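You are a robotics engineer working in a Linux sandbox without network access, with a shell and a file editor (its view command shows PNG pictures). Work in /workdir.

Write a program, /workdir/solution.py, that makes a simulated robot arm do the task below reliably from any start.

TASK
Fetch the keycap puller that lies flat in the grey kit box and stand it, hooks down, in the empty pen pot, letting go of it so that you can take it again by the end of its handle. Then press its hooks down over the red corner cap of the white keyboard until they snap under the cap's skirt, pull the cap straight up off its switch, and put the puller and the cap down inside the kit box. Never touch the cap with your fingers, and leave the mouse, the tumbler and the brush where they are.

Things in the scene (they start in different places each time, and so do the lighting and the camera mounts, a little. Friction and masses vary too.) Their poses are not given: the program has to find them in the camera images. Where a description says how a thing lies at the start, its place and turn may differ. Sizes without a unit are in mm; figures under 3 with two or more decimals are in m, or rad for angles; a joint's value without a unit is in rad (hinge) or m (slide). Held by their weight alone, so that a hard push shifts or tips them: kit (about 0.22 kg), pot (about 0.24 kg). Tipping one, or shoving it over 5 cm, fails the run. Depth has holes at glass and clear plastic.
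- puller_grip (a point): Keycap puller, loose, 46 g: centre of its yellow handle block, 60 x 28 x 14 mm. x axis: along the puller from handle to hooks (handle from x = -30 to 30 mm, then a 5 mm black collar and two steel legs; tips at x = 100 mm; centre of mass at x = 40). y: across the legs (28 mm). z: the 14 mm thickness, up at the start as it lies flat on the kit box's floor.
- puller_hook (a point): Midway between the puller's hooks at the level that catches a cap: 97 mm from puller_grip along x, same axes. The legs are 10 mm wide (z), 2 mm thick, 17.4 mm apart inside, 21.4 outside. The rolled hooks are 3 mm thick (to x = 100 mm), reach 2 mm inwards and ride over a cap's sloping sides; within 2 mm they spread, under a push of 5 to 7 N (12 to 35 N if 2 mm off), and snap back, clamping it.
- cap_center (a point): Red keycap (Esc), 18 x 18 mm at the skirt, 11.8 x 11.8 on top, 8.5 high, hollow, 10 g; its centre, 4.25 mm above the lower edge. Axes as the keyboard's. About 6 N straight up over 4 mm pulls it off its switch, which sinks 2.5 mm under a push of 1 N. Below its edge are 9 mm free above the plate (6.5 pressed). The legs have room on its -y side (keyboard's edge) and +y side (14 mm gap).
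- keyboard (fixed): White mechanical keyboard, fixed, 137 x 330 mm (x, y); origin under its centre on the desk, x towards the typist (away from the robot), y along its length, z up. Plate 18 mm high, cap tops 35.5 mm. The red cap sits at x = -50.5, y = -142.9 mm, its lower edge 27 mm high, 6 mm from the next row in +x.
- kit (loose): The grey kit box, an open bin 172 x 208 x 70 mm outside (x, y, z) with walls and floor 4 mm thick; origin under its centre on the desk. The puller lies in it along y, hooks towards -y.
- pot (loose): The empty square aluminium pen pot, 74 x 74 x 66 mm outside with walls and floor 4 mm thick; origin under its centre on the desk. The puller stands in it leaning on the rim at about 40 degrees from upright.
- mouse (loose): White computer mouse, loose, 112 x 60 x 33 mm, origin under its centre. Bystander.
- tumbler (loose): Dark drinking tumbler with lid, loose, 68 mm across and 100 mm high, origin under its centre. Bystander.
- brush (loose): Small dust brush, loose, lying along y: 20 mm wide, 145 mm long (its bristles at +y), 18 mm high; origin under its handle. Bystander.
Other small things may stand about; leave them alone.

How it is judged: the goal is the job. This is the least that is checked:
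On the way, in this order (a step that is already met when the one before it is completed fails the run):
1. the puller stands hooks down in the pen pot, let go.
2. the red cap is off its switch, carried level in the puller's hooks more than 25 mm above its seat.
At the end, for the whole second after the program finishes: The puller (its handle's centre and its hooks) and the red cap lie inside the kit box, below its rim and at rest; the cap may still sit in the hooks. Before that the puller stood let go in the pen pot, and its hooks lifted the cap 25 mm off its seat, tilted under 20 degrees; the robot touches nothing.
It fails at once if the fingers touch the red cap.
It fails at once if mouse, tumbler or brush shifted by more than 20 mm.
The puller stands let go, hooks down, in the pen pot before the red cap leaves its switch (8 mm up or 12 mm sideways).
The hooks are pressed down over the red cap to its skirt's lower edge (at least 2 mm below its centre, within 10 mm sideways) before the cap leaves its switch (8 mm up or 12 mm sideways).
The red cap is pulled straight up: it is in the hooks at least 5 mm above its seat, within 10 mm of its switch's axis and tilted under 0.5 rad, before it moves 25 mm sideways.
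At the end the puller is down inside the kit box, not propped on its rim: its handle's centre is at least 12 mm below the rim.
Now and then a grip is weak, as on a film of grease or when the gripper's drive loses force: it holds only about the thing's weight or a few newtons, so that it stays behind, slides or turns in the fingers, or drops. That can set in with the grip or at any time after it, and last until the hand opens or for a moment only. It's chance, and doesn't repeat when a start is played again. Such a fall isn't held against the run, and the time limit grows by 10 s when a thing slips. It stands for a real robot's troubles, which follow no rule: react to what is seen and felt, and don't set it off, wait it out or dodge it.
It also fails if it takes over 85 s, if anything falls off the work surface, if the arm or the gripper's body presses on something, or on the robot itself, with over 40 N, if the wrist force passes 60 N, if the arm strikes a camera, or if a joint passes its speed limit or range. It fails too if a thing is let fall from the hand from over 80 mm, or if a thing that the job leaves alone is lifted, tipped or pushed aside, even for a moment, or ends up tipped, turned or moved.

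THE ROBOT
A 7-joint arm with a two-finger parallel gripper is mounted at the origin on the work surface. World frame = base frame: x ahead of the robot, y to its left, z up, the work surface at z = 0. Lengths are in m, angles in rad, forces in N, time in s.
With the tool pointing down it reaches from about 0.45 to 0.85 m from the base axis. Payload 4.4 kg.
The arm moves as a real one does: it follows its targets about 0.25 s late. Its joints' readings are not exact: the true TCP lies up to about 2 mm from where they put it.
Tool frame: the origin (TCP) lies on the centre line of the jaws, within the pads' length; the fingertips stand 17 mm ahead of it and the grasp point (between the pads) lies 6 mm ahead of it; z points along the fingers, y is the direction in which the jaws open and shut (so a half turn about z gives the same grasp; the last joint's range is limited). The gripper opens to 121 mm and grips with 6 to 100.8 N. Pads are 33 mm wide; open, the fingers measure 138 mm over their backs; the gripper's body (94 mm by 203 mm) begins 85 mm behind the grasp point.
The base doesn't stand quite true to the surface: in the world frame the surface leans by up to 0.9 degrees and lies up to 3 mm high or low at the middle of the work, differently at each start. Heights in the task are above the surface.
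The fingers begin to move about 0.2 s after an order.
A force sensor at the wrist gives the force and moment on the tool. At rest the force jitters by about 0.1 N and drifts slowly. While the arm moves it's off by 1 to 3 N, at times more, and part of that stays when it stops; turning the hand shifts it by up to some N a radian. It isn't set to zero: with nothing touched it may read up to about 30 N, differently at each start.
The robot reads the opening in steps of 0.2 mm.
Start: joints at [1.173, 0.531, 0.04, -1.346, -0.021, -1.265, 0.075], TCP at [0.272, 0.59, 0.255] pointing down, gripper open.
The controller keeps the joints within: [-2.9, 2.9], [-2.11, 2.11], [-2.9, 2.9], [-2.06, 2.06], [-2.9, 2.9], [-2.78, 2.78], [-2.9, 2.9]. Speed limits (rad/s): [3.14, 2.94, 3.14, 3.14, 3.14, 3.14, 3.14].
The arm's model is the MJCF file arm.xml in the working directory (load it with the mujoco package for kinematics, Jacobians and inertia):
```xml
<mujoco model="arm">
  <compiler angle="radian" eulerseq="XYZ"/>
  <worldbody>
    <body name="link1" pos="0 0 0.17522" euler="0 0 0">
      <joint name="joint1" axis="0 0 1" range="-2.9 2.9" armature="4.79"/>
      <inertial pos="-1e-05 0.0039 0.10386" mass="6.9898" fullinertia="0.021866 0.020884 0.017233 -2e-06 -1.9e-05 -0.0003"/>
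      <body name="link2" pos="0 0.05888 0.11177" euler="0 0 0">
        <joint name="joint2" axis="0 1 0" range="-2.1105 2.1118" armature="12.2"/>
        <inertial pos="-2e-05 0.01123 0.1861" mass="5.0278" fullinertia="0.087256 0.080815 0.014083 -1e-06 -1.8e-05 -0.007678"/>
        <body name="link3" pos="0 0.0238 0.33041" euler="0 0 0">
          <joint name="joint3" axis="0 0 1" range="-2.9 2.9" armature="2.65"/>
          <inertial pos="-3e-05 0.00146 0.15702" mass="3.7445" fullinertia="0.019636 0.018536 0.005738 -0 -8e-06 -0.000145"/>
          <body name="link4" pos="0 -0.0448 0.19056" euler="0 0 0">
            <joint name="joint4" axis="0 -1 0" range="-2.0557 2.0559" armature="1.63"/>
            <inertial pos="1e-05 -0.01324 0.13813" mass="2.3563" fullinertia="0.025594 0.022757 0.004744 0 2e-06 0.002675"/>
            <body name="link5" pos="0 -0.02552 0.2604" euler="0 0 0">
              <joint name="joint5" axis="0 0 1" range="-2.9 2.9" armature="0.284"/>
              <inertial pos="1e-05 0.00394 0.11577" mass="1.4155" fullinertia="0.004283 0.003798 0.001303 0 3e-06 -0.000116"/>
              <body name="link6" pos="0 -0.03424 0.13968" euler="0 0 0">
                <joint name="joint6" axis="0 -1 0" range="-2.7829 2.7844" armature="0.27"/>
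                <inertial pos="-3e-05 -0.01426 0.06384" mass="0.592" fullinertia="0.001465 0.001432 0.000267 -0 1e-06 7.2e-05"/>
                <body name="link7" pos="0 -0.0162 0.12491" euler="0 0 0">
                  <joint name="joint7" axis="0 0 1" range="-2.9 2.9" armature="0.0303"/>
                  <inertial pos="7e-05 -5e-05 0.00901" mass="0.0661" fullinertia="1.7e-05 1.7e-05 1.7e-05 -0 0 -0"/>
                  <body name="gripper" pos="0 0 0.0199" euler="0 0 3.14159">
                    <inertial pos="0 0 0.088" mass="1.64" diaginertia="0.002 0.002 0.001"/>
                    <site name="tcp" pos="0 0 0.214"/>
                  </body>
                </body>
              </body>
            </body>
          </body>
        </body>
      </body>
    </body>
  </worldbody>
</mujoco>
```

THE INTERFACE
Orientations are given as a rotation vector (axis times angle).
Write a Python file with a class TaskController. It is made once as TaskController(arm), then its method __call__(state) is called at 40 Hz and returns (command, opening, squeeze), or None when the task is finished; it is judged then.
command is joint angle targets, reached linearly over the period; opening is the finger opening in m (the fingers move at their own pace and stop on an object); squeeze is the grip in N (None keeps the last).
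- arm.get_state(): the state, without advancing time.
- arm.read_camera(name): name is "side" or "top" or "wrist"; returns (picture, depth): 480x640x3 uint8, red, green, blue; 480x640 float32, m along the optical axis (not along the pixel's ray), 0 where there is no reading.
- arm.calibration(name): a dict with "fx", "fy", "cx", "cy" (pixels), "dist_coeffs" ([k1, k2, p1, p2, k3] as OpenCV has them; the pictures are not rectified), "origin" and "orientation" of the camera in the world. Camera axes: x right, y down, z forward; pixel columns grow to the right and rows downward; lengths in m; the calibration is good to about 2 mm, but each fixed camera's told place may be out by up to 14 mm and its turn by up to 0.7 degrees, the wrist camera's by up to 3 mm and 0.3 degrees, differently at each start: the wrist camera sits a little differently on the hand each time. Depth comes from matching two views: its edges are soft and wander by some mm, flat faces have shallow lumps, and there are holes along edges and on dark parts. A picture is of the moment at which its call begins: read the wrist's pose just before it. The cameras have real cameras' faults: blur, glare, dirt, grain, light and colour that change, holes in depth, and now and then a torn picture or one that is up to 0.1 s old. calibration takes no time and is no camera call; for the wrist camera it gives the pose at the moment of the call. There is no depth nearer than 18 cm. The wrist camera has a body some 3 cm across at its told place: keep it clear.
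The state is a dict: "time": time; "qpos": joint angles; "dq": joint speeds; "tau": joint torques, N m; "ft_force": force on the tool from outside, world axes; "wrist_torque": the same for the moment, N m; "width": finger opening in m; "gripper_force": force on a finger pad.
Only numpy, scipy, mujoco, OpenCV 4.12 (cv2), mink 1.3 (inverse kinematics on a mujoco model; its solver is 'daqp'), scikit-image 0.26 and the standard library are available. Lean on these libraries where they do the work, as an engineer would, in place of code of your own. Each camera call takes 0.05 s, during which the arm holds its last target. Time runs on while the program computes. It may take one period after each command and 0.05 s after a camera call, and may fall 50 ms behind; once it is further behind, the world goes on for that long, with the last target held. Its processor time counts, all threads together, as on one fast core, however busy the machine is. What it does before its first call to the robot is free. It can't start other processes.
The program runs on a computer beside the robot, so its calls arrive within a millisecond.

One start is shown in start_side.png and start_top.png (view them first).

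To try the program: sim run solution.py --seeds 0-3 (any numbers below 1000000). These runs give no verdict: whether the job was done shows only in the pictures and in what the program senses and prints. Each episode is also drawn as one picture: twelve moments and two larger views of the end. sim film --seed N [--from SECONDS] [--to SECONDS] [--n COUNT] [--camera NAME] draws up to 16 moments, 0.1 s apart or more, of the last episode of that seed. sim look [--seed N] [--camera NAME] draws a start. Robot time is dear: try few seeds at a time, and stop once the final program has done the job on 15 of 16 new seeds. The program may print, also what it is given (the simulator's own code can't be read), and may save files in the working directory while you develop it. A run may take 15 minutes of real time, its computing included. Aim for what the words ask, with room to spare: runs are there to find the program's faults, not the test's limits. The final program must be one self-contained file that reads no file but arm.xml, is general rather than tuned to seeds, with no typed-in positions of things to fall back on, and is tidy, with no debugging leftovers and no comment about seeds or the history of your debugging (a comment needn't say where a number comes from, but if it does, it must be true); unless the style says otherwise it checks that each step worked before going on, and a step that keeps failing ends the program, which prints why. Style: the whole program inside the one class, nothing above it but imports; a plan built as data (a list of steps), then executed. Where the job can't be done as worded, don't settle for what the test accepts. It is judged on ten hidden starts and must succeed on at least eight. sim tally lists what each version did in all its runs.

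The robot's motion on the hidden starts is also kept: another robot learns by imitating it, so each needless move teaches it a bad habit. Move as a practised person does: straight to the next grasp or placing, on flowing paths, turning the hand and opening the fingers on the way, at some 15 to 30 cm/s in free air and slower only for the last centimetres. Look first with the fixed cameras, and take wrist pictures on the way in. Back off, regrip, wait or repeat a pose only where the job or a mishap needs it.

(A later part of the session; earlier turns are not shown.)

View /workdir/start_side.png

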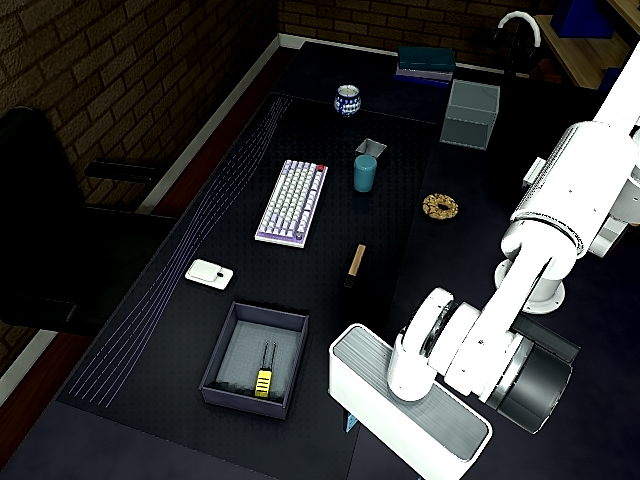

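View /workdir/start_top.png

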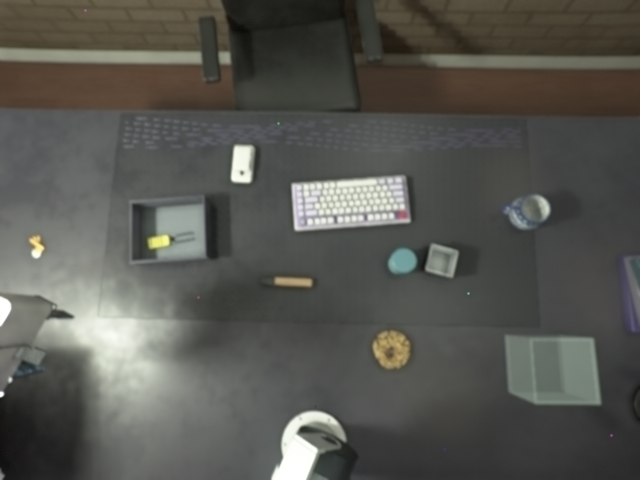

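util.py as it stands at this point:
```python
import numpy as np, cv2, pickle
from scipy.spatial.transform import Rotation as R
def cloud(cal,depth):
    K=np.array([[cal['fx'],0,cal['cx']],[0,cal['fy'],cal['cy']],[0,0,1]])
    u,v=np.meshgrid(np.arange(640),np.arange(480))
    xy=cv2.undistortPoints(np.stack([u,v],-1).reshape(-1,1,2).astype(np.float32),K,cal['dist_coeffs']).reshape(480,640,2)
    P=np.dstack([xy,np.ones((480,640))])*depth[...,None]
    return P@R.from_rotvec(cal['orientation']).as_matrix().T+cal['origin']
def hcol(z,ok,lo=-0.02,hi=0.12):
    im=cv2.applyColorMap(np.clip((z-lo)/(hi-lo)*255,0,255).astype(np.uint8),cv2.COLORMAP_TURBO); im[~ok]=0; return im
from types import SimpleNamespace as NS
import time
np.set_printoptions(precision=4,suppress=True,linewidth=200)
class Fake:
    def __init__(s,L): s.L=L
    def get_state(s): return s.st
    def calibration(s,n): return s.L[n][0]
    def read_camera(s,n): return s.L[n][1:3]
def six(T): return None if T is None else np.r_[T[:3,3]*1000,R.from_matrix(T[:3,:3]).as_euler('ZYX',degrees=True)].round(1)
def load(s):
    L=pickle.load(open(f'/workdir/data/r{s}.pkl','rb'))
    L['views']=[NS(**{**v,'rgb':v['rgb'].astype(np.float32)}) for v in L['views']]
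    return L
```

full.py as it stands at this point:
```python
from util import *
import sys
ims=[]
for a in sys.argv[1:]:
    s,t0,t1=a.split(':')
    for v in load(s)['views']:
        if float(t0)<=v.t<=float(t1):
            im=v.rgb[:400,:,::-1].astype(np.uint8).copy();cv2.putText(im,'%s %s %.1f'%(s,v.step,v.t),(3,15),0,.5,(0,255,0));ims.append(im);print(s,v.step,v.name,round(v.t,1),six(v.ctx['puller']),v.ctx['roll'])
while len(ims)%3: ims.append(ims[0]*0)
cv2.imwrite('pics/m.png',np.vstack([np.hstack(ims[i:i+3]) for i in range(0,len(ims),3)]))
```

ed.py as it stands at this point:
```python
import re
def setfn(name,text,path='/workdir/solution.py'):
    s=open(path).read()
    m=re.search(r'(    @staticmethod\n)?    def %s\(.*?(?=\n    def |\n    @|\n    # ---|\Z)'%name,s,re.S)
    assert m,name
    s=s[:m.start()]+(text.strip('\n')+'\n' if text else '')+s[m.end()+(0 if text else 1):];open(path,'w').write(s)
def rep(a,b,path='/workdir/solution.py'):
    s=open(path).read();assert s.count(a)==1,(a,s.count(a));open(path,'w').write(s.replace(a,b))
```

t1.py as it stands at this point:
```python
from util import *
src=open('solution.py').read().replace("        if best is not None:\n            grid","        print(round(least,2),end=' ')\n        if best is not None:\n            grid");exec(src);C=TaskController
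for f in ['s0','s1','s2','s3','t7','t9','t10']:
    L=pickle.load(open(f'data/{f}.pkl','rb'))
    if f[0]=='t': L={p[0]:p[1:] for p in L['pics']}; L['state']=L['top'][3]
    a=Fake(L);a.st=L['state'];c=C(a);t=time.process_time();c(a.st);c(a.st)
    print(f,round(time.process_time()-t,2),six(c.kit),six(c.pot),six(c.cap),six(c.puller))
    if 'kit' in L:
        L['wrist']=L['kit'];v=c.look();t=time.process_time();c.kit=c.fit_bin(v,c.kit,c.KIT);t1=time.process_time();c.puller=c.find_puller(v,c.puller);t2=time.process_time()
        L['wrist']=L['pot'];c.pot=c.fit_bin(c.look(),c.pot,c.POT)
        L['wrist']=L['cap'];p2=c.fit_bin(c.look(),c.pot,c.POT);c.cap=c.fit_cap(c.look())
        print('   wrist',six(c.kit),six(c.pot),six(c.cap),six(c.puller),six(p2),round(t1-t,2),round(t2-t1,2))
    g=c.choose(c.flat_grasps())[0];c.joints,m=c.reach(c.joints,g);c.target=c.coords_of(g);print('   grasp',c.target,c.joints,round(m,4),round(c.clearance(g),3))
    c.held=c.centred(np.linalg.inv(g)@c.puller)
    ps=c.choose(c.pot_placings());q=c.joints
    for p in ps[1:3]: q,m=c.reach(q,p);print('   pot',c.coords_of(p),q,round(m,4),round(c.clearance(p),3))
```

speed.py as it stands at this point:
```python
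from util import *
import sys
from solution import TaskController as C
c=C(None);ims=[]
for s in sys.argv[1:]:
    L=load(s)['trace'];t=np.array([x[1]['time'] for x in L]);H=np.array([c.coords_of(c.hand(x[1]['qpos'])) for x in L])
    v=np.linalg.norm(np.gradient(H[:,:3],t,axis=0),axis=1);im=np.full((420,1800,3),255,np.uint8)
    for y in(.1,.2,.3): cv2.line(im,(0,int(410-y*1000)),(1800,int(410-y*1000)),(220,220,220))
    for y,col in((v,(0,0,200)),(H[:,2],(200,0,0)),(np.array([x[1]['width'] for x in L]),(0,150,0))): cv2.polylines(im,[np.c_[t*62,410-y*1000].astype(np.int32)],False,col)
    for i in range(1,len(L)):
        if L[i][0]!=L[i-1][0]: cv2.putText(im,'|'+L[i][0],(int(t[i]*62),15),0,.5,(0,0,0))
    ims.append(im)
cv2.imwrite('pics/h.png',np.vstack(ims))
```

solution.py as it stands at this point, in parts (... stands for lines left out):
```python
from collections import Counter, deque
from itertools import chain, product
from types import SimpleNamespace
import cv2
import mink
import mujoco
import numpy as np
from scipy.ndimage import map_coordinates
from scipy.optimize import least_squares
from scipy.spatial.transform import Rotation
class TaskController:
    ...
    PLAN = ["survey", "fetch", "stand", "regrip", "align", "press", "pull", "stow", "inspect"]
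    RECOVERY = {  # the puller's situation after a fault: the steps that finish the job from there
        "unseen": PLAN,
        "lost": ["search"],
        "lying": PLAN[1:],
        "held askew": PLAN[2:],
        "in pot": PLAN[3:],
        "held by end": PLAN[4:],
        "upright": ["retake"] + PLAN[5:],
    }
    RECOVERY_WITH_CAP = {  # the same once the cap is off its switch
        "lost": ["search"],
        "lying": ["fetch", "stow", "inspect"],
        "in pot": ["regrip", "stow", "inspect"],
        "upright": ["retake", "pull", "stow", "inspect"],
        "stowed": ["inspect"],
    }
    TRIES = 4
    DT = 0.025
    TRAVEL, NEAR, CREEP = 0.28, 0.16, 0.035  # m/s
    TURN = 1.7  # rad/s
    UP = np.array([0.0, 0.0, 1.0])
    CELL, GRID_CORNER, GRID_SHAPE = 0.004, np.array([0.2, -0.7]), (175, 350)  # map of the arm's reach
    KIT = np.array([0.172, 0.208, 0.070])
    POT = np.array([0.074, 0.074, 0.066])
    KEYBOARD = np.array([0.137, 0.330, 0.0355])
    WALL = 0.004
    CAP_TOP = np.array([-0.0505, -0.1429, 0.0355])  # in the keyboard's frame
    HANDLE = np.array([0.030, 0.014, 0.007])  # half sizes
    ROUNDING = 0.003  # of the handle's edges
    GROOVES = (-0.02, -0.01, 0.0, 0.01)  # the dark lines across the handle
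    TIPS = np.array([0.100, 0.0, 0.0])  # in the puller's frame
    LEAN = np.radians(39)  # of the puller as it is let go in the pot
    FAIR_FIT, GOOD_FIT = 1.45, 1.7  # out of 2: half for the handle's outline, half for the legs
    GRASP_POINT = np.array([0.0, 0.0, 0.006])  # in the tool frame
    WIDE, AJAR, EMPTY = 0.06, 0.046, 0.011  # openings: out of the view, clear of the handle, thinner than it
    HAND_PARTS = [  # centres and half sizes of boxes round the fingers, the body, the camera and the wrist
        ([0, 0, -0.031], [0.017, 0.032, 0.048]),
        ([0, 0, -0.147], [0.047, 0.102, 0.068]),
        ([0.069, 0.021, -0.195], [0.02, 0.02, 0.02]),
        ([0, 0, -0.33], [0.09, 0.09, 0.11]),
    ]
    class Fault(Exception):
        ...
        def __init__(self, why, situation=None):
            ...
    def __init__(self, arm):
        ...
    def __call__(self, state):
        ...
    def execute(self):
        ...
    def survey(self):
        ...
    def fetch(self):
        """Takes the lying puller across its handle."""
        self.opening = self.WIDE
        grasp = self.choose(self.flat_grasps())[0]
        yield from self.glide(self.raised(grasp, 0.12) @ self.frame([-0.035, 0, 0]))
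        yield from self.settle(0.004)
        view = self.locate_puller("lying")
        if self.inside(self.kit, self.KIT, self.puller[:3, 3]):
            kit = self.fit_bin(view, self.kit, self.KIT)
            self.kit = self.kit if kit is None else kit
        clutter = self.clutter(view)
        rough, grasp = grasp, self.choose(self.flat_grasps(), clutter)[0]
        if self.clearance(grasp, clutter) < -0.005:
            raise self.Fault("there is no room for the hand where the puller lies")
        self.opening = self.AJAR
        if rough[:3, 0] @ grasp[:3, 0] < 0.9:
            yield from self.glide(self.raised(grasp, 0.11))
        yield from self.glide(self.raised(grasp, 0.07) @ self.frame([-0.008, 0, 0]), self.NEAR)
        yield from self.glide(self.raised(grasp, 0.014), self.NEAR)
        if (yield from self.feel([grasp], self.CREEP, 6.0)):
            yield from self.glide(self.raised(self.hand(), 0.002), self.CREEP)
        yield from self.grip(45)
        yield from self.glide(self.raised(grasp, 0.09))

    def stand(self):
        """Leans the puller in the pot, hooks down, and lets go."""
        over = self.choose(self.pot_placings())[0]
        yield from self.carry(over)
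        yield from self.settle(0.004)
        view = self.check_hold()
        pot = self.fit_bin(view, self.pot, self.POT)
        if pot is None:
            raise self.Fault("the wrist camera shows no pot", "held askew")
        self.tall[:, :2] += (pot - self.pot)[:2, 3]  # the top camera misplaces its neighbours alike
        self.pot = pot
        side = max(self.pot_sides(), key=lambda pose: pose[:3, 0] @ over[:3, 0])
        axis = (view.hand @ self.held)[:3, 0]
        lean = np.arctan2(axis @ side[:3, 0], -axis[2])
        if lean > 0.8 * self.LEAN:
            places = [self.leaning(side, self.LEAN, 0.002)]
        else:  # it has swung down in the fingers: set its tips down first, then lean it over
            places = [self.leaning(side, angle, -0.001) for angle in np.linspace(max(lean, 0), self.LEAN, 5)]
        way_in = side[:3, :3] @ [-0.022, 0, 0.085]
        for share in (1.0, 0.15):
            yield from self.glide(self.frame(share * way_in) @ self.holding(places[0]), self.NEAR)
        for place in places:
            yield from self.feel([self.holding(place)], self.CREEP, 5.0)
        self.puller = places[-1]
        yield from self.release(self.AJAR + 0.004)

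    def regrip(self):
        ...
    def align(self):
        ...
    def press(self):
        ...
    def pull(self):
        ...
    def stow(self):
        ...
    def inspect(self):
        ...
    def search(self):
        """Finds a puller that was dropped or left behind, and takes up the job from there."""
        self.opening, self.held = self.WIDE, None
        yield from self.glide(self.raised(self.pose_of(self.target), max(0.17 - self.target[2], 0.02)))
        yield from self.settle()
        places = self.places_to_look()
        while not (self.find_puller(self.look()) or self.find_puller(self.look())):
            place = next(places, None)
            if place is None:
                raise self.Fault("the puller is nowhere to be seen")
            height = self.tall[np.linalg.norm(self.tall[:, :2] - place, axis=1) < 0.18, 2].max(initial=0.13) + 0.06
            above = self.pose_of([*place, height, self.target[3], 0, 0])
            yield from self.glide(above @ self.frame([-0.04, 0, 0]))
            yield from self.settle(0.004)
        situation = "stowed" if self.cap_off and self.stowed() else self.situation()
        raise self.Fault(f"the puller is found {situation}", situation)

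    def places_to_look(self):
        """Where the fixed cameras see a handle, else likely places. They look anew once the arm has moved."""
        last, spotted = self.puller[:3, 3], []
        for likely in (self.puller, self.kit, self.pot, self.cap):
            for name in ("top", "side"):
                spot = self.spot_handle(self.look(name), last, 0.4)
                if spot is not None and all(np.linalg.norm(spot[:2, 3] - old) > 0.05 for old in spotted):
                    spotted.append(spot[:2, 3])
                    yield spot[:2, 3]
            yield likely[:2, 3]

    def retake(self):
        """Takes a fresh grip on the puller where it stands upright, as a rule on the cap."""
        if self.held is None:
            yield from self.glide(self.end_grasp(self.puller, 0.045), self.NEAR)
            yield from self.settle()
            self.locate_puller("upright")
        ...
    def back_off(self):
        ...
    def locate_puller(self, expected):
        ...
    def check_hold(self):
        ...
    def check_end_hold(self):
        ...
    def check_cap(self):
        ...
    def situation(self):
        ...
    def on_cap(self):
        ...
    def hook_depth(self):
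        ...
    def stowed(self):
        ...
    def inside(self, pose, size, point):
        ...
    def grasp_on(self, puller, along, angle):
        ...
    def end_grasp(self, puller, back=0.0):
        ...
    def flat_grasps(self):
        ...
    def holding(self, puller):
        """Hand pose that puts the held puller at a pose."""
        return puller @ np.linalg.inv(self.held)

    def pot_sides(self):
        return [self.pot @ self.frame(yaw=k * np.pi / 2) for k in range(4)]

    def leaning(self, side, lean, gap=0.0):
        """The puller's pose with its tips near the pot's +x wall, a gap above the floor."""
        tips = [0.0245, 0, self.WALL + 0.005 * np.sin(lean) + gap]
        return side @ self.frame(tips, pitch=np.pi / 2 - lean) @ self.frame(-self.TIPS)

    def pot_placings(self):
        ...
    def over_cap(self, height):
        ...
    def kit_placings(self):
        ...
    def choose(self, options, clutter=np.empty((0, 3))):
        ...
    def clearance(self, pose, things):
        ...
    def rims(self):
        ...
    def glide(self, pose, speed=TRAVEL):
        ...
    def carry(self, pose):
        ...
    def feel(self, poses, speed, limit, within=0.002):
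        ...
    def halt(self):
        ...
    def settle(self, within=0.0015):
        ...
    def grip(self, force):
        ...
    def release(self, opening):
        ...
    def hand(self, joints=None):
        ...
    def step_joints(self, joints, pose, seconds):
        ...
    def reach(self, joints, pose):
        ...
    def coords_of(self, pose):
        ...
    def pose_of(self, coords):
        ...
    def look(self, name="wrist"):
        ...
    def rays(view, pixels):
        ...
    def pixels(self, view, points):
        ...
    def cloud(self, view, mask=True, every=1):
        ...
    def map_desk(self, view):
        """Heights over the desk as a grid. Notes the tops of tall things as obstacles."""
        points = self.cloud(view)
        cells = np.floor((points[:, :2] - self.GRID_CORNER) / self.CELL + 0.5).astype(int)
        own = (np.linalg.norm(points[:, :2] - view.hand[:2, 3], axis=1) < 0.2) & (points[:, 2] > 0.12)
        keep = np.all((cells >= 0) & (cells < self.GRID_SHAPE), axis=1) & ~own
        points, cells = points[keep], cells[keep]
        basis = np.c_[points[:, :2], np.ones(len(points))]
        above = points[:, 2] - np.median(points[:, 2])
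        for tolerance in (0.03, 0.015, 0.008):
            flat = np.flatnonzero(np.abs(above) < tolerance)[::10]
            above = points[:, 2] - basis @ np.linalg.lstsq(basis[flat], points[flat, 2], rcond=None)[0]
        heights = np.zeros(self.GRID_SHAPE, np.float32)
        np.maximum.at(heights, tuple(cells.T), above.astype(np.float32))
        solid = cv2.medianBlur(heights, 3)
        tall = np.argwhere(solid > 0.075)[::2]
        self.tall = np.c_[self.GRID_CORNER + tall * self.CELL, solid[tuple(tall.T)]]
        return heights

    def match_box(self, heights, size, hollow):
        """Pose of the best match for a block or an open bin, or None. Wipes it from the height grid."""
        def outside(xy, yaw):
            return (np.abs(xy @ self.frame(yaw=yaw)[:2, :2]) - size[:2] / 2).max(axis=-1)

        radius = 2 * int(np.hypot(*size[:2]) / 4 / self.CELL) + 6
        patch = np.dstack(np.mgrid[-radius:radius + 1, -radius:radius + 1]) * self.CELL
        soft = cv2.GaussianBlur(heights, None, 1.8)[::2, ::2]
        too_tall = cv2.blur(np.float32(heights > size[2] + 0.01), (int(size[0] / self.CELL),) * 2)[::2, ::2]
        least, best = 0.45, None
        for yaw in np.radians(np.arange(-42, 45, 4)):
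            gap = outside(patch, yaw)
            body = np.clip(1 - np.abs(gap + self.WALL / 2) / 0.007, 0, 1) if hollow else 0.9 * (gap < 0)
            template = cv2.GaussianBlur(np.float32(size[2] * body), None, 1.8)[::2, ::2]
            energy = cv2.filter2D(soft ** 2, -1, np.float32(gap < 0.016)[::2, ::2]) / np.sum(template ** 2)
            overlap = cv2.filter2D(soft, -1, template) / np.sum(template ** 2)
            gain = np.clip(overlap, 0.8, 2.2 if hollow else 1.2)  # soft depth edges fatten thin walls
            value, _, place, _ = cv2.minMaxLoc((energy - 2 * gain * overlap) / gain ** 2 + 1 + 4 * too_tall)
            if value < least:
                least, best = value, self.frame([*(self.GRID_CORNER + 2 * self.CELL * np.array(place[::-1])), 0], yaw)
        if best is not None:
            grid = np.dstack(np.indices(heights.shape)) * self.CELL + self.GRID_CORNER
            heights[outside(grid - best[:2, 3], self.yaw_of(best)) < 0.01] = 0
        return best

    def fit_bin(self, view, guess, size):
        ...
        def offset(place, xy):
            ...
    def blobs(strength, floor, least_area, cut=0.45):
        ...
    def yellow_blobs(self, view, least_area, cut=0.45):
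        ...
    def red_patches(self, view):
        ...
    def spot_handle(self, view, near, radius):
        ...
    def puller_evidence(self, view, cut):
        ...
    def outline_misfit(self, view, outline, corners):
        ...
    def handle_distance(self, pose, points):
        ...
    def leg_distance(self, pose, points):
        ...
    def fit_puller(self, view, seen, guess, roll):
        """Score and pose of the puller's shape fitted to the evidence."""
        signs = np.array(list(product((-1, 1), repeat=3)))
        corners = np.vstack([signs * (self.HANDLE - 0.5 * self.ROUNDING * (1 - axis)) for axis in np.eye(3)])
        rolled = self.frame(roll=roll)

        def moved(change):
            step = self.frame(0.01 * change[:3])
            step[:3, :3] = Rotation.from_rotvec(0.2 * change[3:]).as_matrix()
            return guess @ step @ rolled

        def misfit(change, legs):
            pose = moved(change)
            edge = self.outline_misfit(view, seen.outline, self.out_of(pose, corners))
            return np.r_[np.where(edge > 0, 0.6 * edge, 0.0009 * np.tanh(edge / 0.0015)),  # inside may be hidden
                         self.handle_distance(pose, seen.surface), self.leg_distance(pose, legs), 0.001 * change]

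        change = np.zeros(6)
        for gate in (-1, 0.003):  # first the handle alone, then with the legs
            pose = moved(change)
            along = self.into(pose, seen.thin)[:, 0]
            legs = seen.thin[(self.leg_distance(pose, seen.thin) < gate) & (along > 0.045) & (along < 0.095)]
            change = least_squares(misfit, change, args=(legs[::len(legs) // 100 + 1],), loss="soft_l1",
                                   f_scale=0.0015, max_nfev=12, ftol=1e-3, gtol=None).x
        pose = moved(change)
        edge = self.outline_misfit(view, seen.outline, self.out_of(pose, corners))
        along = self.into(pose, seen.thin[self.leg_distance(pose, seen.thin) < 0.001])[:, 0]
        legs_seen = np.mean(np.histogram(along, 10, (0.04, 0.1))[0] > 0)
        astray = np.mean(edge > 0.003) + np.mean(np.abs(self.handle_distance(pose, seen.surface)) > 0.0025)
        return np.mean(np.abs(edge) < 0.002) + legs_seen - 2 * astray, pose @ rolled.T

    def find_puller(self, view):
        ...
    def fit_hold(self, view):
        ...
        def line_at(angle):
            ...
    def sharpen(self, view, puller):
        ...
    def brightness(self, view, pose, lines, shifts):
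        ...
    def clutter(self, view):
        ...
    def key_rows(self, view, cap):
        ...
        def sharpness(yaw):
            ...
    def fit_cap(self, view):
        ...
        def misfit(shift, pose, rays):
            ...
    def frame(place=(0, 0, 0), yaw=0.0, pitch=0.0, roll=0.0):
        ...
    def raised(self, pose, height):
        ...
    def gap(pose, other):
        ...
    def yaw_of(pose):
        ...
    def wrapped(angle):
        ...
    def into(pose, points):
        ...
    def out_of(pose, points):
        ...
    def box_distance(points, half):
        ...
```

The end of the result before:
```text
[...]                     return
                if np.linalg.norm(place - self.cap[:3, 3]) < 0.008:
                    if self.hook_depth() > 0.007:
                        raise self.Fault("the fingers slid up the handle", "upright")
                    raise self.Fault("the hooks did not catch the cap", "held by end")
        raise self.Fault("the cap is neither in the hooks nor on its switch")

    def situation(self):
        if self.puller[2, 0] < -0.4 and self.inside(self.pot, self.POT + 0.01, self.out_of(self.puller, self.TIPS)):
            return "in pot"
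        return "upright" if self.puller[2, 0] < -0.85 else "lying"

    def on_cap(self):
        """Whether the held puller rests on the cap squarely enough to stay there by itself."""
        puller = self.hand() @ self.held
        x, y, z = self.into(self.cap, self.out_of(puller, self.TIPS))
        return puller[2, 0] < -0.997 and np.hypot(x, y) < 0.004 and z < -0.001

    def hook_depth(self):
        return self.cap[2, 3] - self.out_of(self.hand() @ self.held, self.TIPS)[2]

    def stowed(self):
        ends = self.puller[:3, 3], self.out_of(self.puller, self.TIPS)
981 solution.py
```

```bash
cd /workdir; export OPENBLAS_NUM_THREADS=1; cp data/r8.pkl data/r8d.pkl; cat > bumps.py <<'E'
from util import *
import sys
for s in sys.argv[1:]:
    T=load(s)['trace'];F=np.array([x[1]['ft_force'] for x in T]);d=np.linalg.norm(F[8:]-F[:-8],axis=1);print(s,[(T[i+8][0],round(T[i+8][1]['time'],1),round(d[i])) for i in np.flatnonzero(d>6.5)][::3])
E
python bumps.py 8; python fits.py 8 | grep search | cut -c1-150; python full.py 8:2.2:12; python - <<'E'
from util import *
from solution import TaskController as C
L=load(8);v=[v for v in L['views'] if v.step=='fetch'][-1]
c=C(None);c.__dict__.update({k:x for k,x in v.ctx.items() if x is not None});c.tall=L['obst'];c.joints=[x for x in L['trace'] if x[1]['time']<=v.t][-1][1]['qpos']
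c.find_puller(v);print(six(c.kit));c.kit=c.fit_bin(v,c.kit,c.KIT);print(six(c.kit),c.joints);cl=c.clutter(v)
for k,(g,) in sorted(c.flat_grasps(),key=lambda o:o[0])[:8]: q,m=c.reach(c.joints,g);print(round(k,2),six(np.linalg.inv(c.puller)@g),[round(c.clearance(g,x),3) for x in(cl,c.rims(),c.tall)],q,round(m,4))
E
```

View /workdir/pics/m.png

```text
8 [('stand', 35.5, 7), ('stand', 35.5, 11), ('stand', 35.7, 12), ('stand', 35.8, 14), ('stand', 35.9, 15), ('stand', 36.5, 15), ('stand', 36.5, 14), ('stand', 36.7, 15), ('stand', 36.7, 17), ('stand', 38.0, 7)]
8 search 3.5 [1.18, 0.97, 1.18, 0.16, -0.53, 0.16, 0.81, 0.45, 0.65, 0.18, 0.1, 0.2] free [549.3 425.   13.3  55.6   0.    0. ] 0.25s
8 search 3.5 [1.27, 0.97, 1.28, 0.12, -0.5, 0.1, 0.76, 0.46, 0.66, 0.22, -0.13, 0.23] free [549.3 425.   13.3  55.6   0.    0. ] 0.27s
8 search 6.6 [0.84, 0.52, 0.69, 0.83, 0.59, 0.44, 0.98, 0.59, 0.47, 0.98, 0.71, 0.76] free [549.3 425.   13.3  55.6   0.    0. ] 0.26s
8 search 6.6 [0.85, 0.93, 0.79, 0.85, 0.58, 0.37, 1.06, 0.76, 0.79, 0.53, 0.99, 0.65] free [549.3 425.   13.3  55.6   0.    0. ] 0.25s
8 search 9.0 [1.29, 1.79] free [ 547.4  432.8   11.8 -123.9    1.2   -0.3] 0.06s
8 search wrist 3.5 [549.3 425.   13.3  55.6   0.    0. ] 0.0
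8 search wrist 3.5 [549.3 425.   13.3  55.6   0.    0. ] 0.0
8 search top 3.5 [549.3 425.   13.3  55.6   0.    0. ] 0.0
8 search wrist 6.6 [549.3 425.   13.3  55.6   0.    0. ] 0.0
8 search wrist 6.6 [549.3 425.   13.3  55.6   0.    0. ] 0.0
8 search side 6.6 [549.3 425.   13.3  55.6   0.    0. ] 0.0
8 search wrist 9.0 [549.3 425.   13.3  55.6   0.    0. ] 0.0
8 fetch wrist 11.5 [ 547.4  432.8   11.8 -123.9    1.2   -0.3] 0.0
[512. 396.   0.  -6.   0.   0.]
[509.3 401.7   1.8  -5.5   0.    0. ] [ 0.841   1.0951 -0.2566 -0.6682  0.1334 -1.7064  2.8154]
0.25 [ -4.1  -0.   18.1   0.  -20.  180. ] [np.float64(0.003), np.float64(0.006), np.float64(1.0)] [ 0.8929  1.1388 -0.3799 -0.9075  0.2561 -1.4461  2.7731] 0.0
0.58 [ -5.2   0.   16.5   0.  -12.  180. ] [np.float64(0.005), np.float64(0.008), np.float64(1.0)] [ 0.8961  1.0355 -0.3516 -1.0978  0.2692 -1.2252  2.7424] 0.0
1.0 [ -6.4   0.   14.6   0.   -4.  180. ] [np.float64(0.007), np.float64(0.01), np.float64(1.0)] [ 0.8828  0.9422 -0.309  -1.2727  0.2851 -1.006   2.7058] 0.0
1.52 [ -7.7   0.   14.3   0.    3.  180. ] [np.float64(0.007), np.float64(0.013), np.float64(1.0)] [ 0.8556  0.8675 -0.2591 -1.4146  0.3056 -0.8167  2.6636] 0.0
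1.75 [-19.1  -0.   18.1   0.  -20.  180. ] [np.float64(-0.003), np.float64(-0.001), np.float64(1.0)] [ 0.8874  1.1684 -0.3838 -0.8369  0.2639 -1.4861  2.7832] 0.0
1.75 [ 10.9  -0.   18.1   0.  -20.  180. ] [np.float64(0.01), np.float64(0.013), np.float64(1.0)] [ 0.8971  1.1108 -0.3758 -0.9739  0.2485 -1.4082  2.7641] 0.0
2.0 [ -4.1   5.   18.1   0.  -20.  180. ] [np.float64(-0.001), np.float64(0.001), np.float64(1.0)] [ 0.8839  1.1392 -0.373  -0.9032  0.2486 -1.4475  2.7713] 0.0
2.0 [ -4.1  -5.   18.1   0.  -20.  180. ] [np.float64(0.007), np.float64(0.01), np.float64(1.0)] [ 0.9018  1.1385 -0.3868 -0.9115  0.2637 -1.4448  2.7749] 0.0
```

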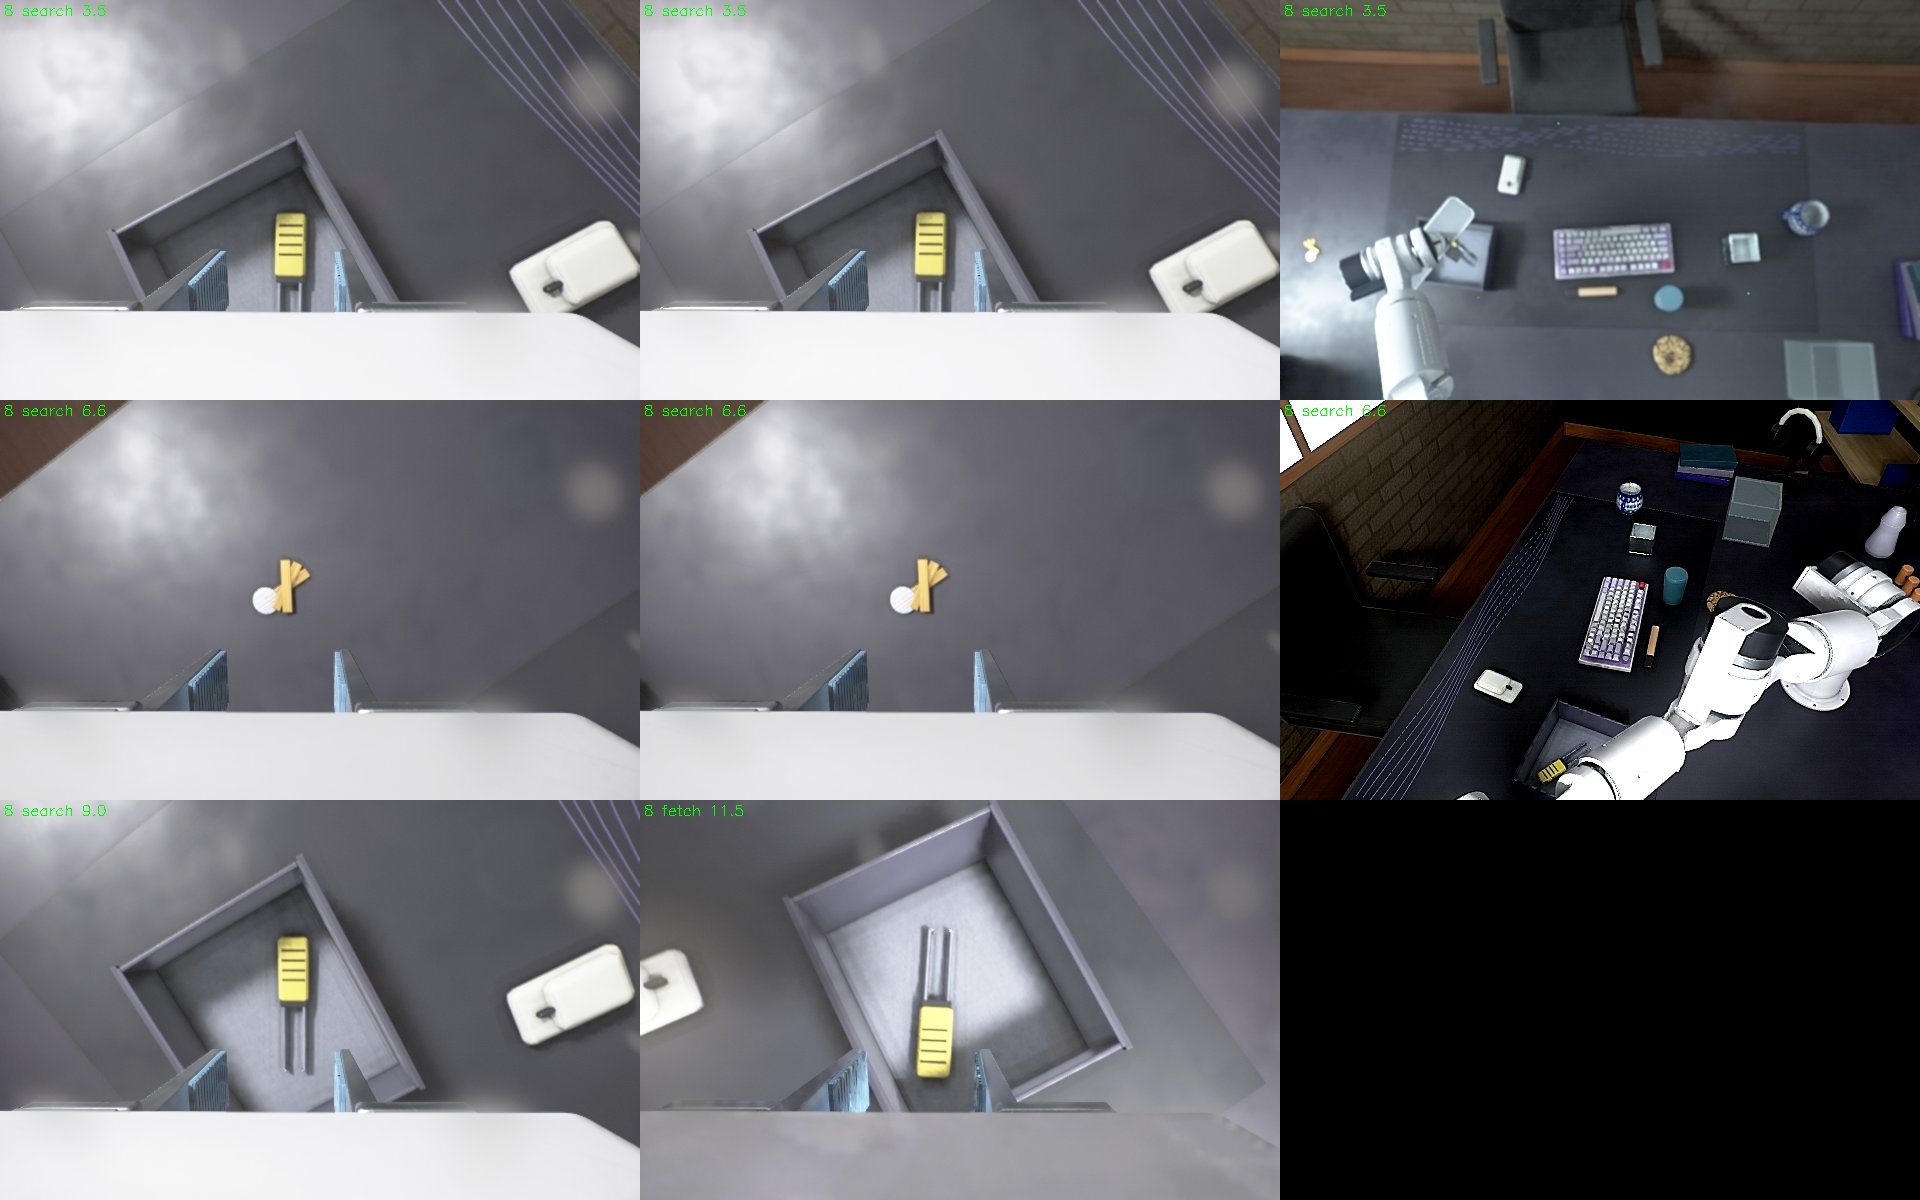

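```bash
cd /workdir; export OPENBLAS_NUM_THREADS=1; python - <<'E'
from ed import *
setfn('places_to_look','''
    def places_to_look(self):
        """Likely places for the puller, each followed by wherever the fixed cameras then see a handle."""
        last, spotted = self.puller[:3, 3], []
        for likely in (self.puller, self.kit, self.pot, self.cap):
            yield likely[:2, 3]
            for name in ("top", "side"):
                spot = self.spot_handle(self.look(name), last, 0.3)
                if spot is not None and all(np.linalg.norm(spot[:2, 3] - old) > 0.05 for old in spotted):
                    spotted.append(spot[:2, 3])
                    yield spot[:2, 3]
''')
rep("above @ self.frame([-0.04, 0, 0])","above @ self.frame([-0.055, 0, 0])")
rep('''        if lean > 0.8 * self.LEAN:
            places = [self.leaning(side, self.LEAN, 0.002)]
        else:  # it has swung down in the fingers: set its tips down first, then lean it over
            places = [self.leaning(side, angle, -0.001) for angle in np.linspace(max(lean, 0), self.LEAN, 5)]
''','''        swung = lean < 0.8 * self.LEAN  # if it hangs in the fingers, it is set down first and then leant over
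        leans = np.linspace(max(lean, 0), self.LEAN, 5) if swung else [self.LEAN]
        first, *arc = (self.holding(self.leaning(side, angle)) for angle in leans)
''')
rep('''@ self.holding(places[0]), self.NEAR)
        for place in places:
            yield from self.feel([self.holding(place)], self.CREEP, 5.0)
        self.puller = places[-1]
''','''@ first, self.NEAR)
        yield from self.feel([first], self.CREEP, 5.0)
        yield from self.feel(arc, 2 * self.CREEP, 10.0)
        self.puller = self.leaning(side, self.LEAN)
''')
rep("def leaning(self, side, lean, gap=0.0):","def leaning(self, side, lean):");rep("np.sin(lean) + gap]","np.sin(lean) + 0.002]");rep("wall, a gap above the floor","wall, just above the floor")
rep("self.raised(grasp, 0.07) @ self.frame([-0.008, 0, 0]), self.NEAR","self.raised(grasp, 0.08), self.NEAR")
rep('''        along = self.into(pose, seen.thin[self.leg_distance(pose, seen.thin) < 0.001])[:, 0]
        legs_seen = np.mean(np.histogram(along, 10, (0.04, 0.1))[0] > 0)
''','''        x, y, z = self.into(pose, seen.thin).T
        on_legs, between = self.leg_distance(pose, seen.thin) < 0.001, (np.abs(y) < 0.003) & (np.abs(z) < 0.005)
        legs_seen = np.mean(np.histogram(x[on_legs], 10, (0.04, 0.1))[0] > 0)
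        legs_seen -= np.mean(np.histogram(x[between], 10, (0.04, 0.1))[0] > 2) ** 2
''')
rep('''        solid = cv2.medianBlur(heights, 3)
''','''        solid = np.maximum(cv2.medianBlur(heights, 3), self.glass_heights(view))
''')
rep('''    def match_box(''','''    def glass_heights(self, view):
        """Clear things show only as large holes in the depth: how high they may rise over each cell of the grid."""
        holes = cv2.morphologyEx(np.uint8(view.depth == 0), cv2.MORPH_OPEN, np.ones((25, 25)))
        cells = self.grid()[::2, ::2].reshape(-1, 2)
        heights, hidden = np.zeros(len(cells)), np.arange(len(cells))
        for height in np.linspace(0, 0.18, 7):
            pixels = self.pixels(view, np.c_[cells[hidden], np.full(len(hidden), height)])
            hidden = hidden[map_coordinates(holes, pixels.T[::-1], order=0) > 0]
            if not len(hidden):
                break
            heights[hidden] = height
        return cv2.resize(heights.reshape(-1, self.GRID_SHAPE[1] // 2), self.GRID_SHAPE[::-1])

    def grid(self):
        return np.dstack(np.indices(self.GRID_SHAPE)) * self.CELL + self.GRID_CORNER

    def match_box(''')
rep('''            grid = np.dstack(np.indices(heights.shape)) * self.CELL + self.GRID_CORNER
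            heights[outside(grid -''','''            heights[outside(self.grid() -''')
rep("[::2]\n        self.tall","[::3]\n        self.tall")
E
python fits.py 0 1 2 3d 5d 6d 7 8d 11 | grep free | sed 's/pot \[.*\]//' | python -c "
import sys,re
for l in sys.stdin:
    a=l.split();sc=eval(re.search(r'\[.*?\]',l).group());print(*a[:3],max(sc,default=None),l.split('free')[1].replace('[',' ').split()[3],end=' | ')"; echo
python - <<'E'
from util import *
from solution import TaskController as C
tops=[(s,load(s)['views'][0]) for s in(0,1,2,3,4,5,6,7,8,11)]
for f in('t9','t10'):
    L={p[0]:p[1:] for p in pickle.load(open(f'data/{f}.pkl','rb'))['pics']};a=Fake(L);a.st=L['top'][3];tops.append((f,C(a).look('top')))
ims=[]
for s,v in tops:
    c=C(None);t=time.process_time();G=c.glass_heights(v);t=time.process_time()-t;H=c.map_desk(v);P=c.grid()[G>.075];print(s,P.min(0),P.max(0),round(t,3),len(c.tall))
    ims.append(hcol(np.maximum(G,H)[::-1,::-1],H>-1,0,.2))
cv2.imwrite('pics/h.png',np.vstack([np.hstack(ims[i:i+4]) for i in(0,4,8)]))
E
```

View /workdir/pics/h.png

```text
0 fetch 2.5 1.84 86.1 | 0 regrip 12.1 1.98 88.2 | 0 stow 30.4 1.91 -99.7 | 1 fetch 2.7 2.0 -89.7 | 1 regrip 11.5 1.98 -99.1 | 1 inspect 26.1 1.99 -87.7 | 2 fetch 2.0 1.99 52.8 | 2 search 7.2 1.85 78.7 | 2 fetch 8.6 1.97 79.4 | 2 regrip 16.2 1.94 -11.5 | 2 inspect 30.0 1.95 82.6 | 3d fetch 3.0 1.98 -132.8 | 3d regrip 12.2 None -6.9 | 3d search 13.3 None -88.6 | 3d fetch 15.6 0.93 -91.2 | 3d fetch 15.6 0.65 -91.2 | 3d fetch 15.6 0.98 -91.2 | 3d search 17.1 1.11 -91.2 | 3d search 18.3 0.04 -91.2 | 3d search 19.1 0.09 -91.2 | 3d search 21.0 1.07 -91.2 | 3d search 23.9 None -91.2 | 3d search 24.6 None -91.2 | 3d search 27.5 1.6 41.3 | 3d fetch 29.5 1.76 41.6 | 3d search 32.7 1.82 40.3 | 5d fetch 2.3 1.91 47.2 | 5d regrip 11.6 1.75 75.4 | 5d search 16.9 1.96 -44.4 | 5d fetch 19.1 1.15 -39.4 | 5d fetch 19.1 1.43 -39.4 | 5d fetch 19.1 1.1 -39.4 | 5d search 20.5 1.59 177.2 | 5d search 22.8 1.98 -2.5 | 5d search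 24.0 None -39.4 | 5d search 26.2 1.33 -39.4 | 5d search 29.0 1.29 -39.4 | 5d search 29.7 1.75 -4.9 | 5d search 31.3 2.0 -2.7 | 5d search 32.5 None -39.4 | 5d search 34.8 1.42 -39.4 | 5d search 37.5 1.53 -2.7 | 5d search 38.2 1.72 -3.1 | 5d search 39.8 1.94 -1.6 | 5d search 41.0 None -39.4 | 5d search 43.2 1.56 -2.3 | 5d search 46.0 1.37 -39.4 | 6d fetch 2.3 1.98 -71.5 | 6d regrip 11.1 1.96 -1.7 | 6d search 20.8 -1.38 -69.6 | 6d search 22.2 1.97 -2.5 | 6d fetch 23.8 1.87 -1.9 | 6d fetch 23.8 1.81 -3. | 6d fetch 23.8 1.96 -2.3 | 6d inspect 31.3 1.96 -80.5 | 6d inspect 31.3 1.64 -80.3 | 7 fetch 2.5 1.95 41.6 | 7 regrip 11.6 1.96 18.7 | 7 inspect 27.5 1.92 -94.3 | 8d fetch 2.1 1.27 55.6 | 8d fetch 2.1 1.25 55.6 | 8d fetch 2.1 1.17 55.6 | 8d search 3.5 1.17 55.6 | 8d search 3.5 1.27 55.6 | 8d search 6.6 0.82 55.6 | 8d search 6.6 1.06 55.6 | 8d search 9.0 1.78 -123.9 | 8d fetch 11.5 1.97 -124.5 | 8d regrip 21.0 1.98 5.7 | 8d regrip 28.5 1.98 5.3 | 8d regrip 39.6 1.99 5.1 | 8d inspect 53.5 1.99 84.5 | 11 fetch 3.0 1.75 -130.5 | 11 regrip 13.5 1.99 3.1 | 11 inspect 28.9 1.96 -89.8 | 
0 [ 0.2 -0.7] [ 0.3  -0.52] 0.008 483
1 [ 0.2   -0.692] [ 0.292 -0.504] 0.008 732
2 [ 0.2 -0.7] [ 0.308 -0.52 ] 0.007 535
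3 [ 0.2 -0.7] [ 0.3   -0.536] 0.008 688
4 [ 0.2 -0.7] [ 0.292 -0.512] 0.009 665
5 [ 0.2 -0.7] [ 0.292 -0.512] 0.01 690
6 [ 0.2 -0.7] [ 0.3   -0.528] 0.009 714
7 [ 0.2 -0.7] [ 0.308 -0.52 ] 0.008 717
8 [ 0.2 -0.7] [ 0.3   -0.536] 0.009 432
Traceback (most recent call last):
  File "<stdin>", line 8, in <module>
ValueError: zero-size array to reduction operation minimum which has no identity
```

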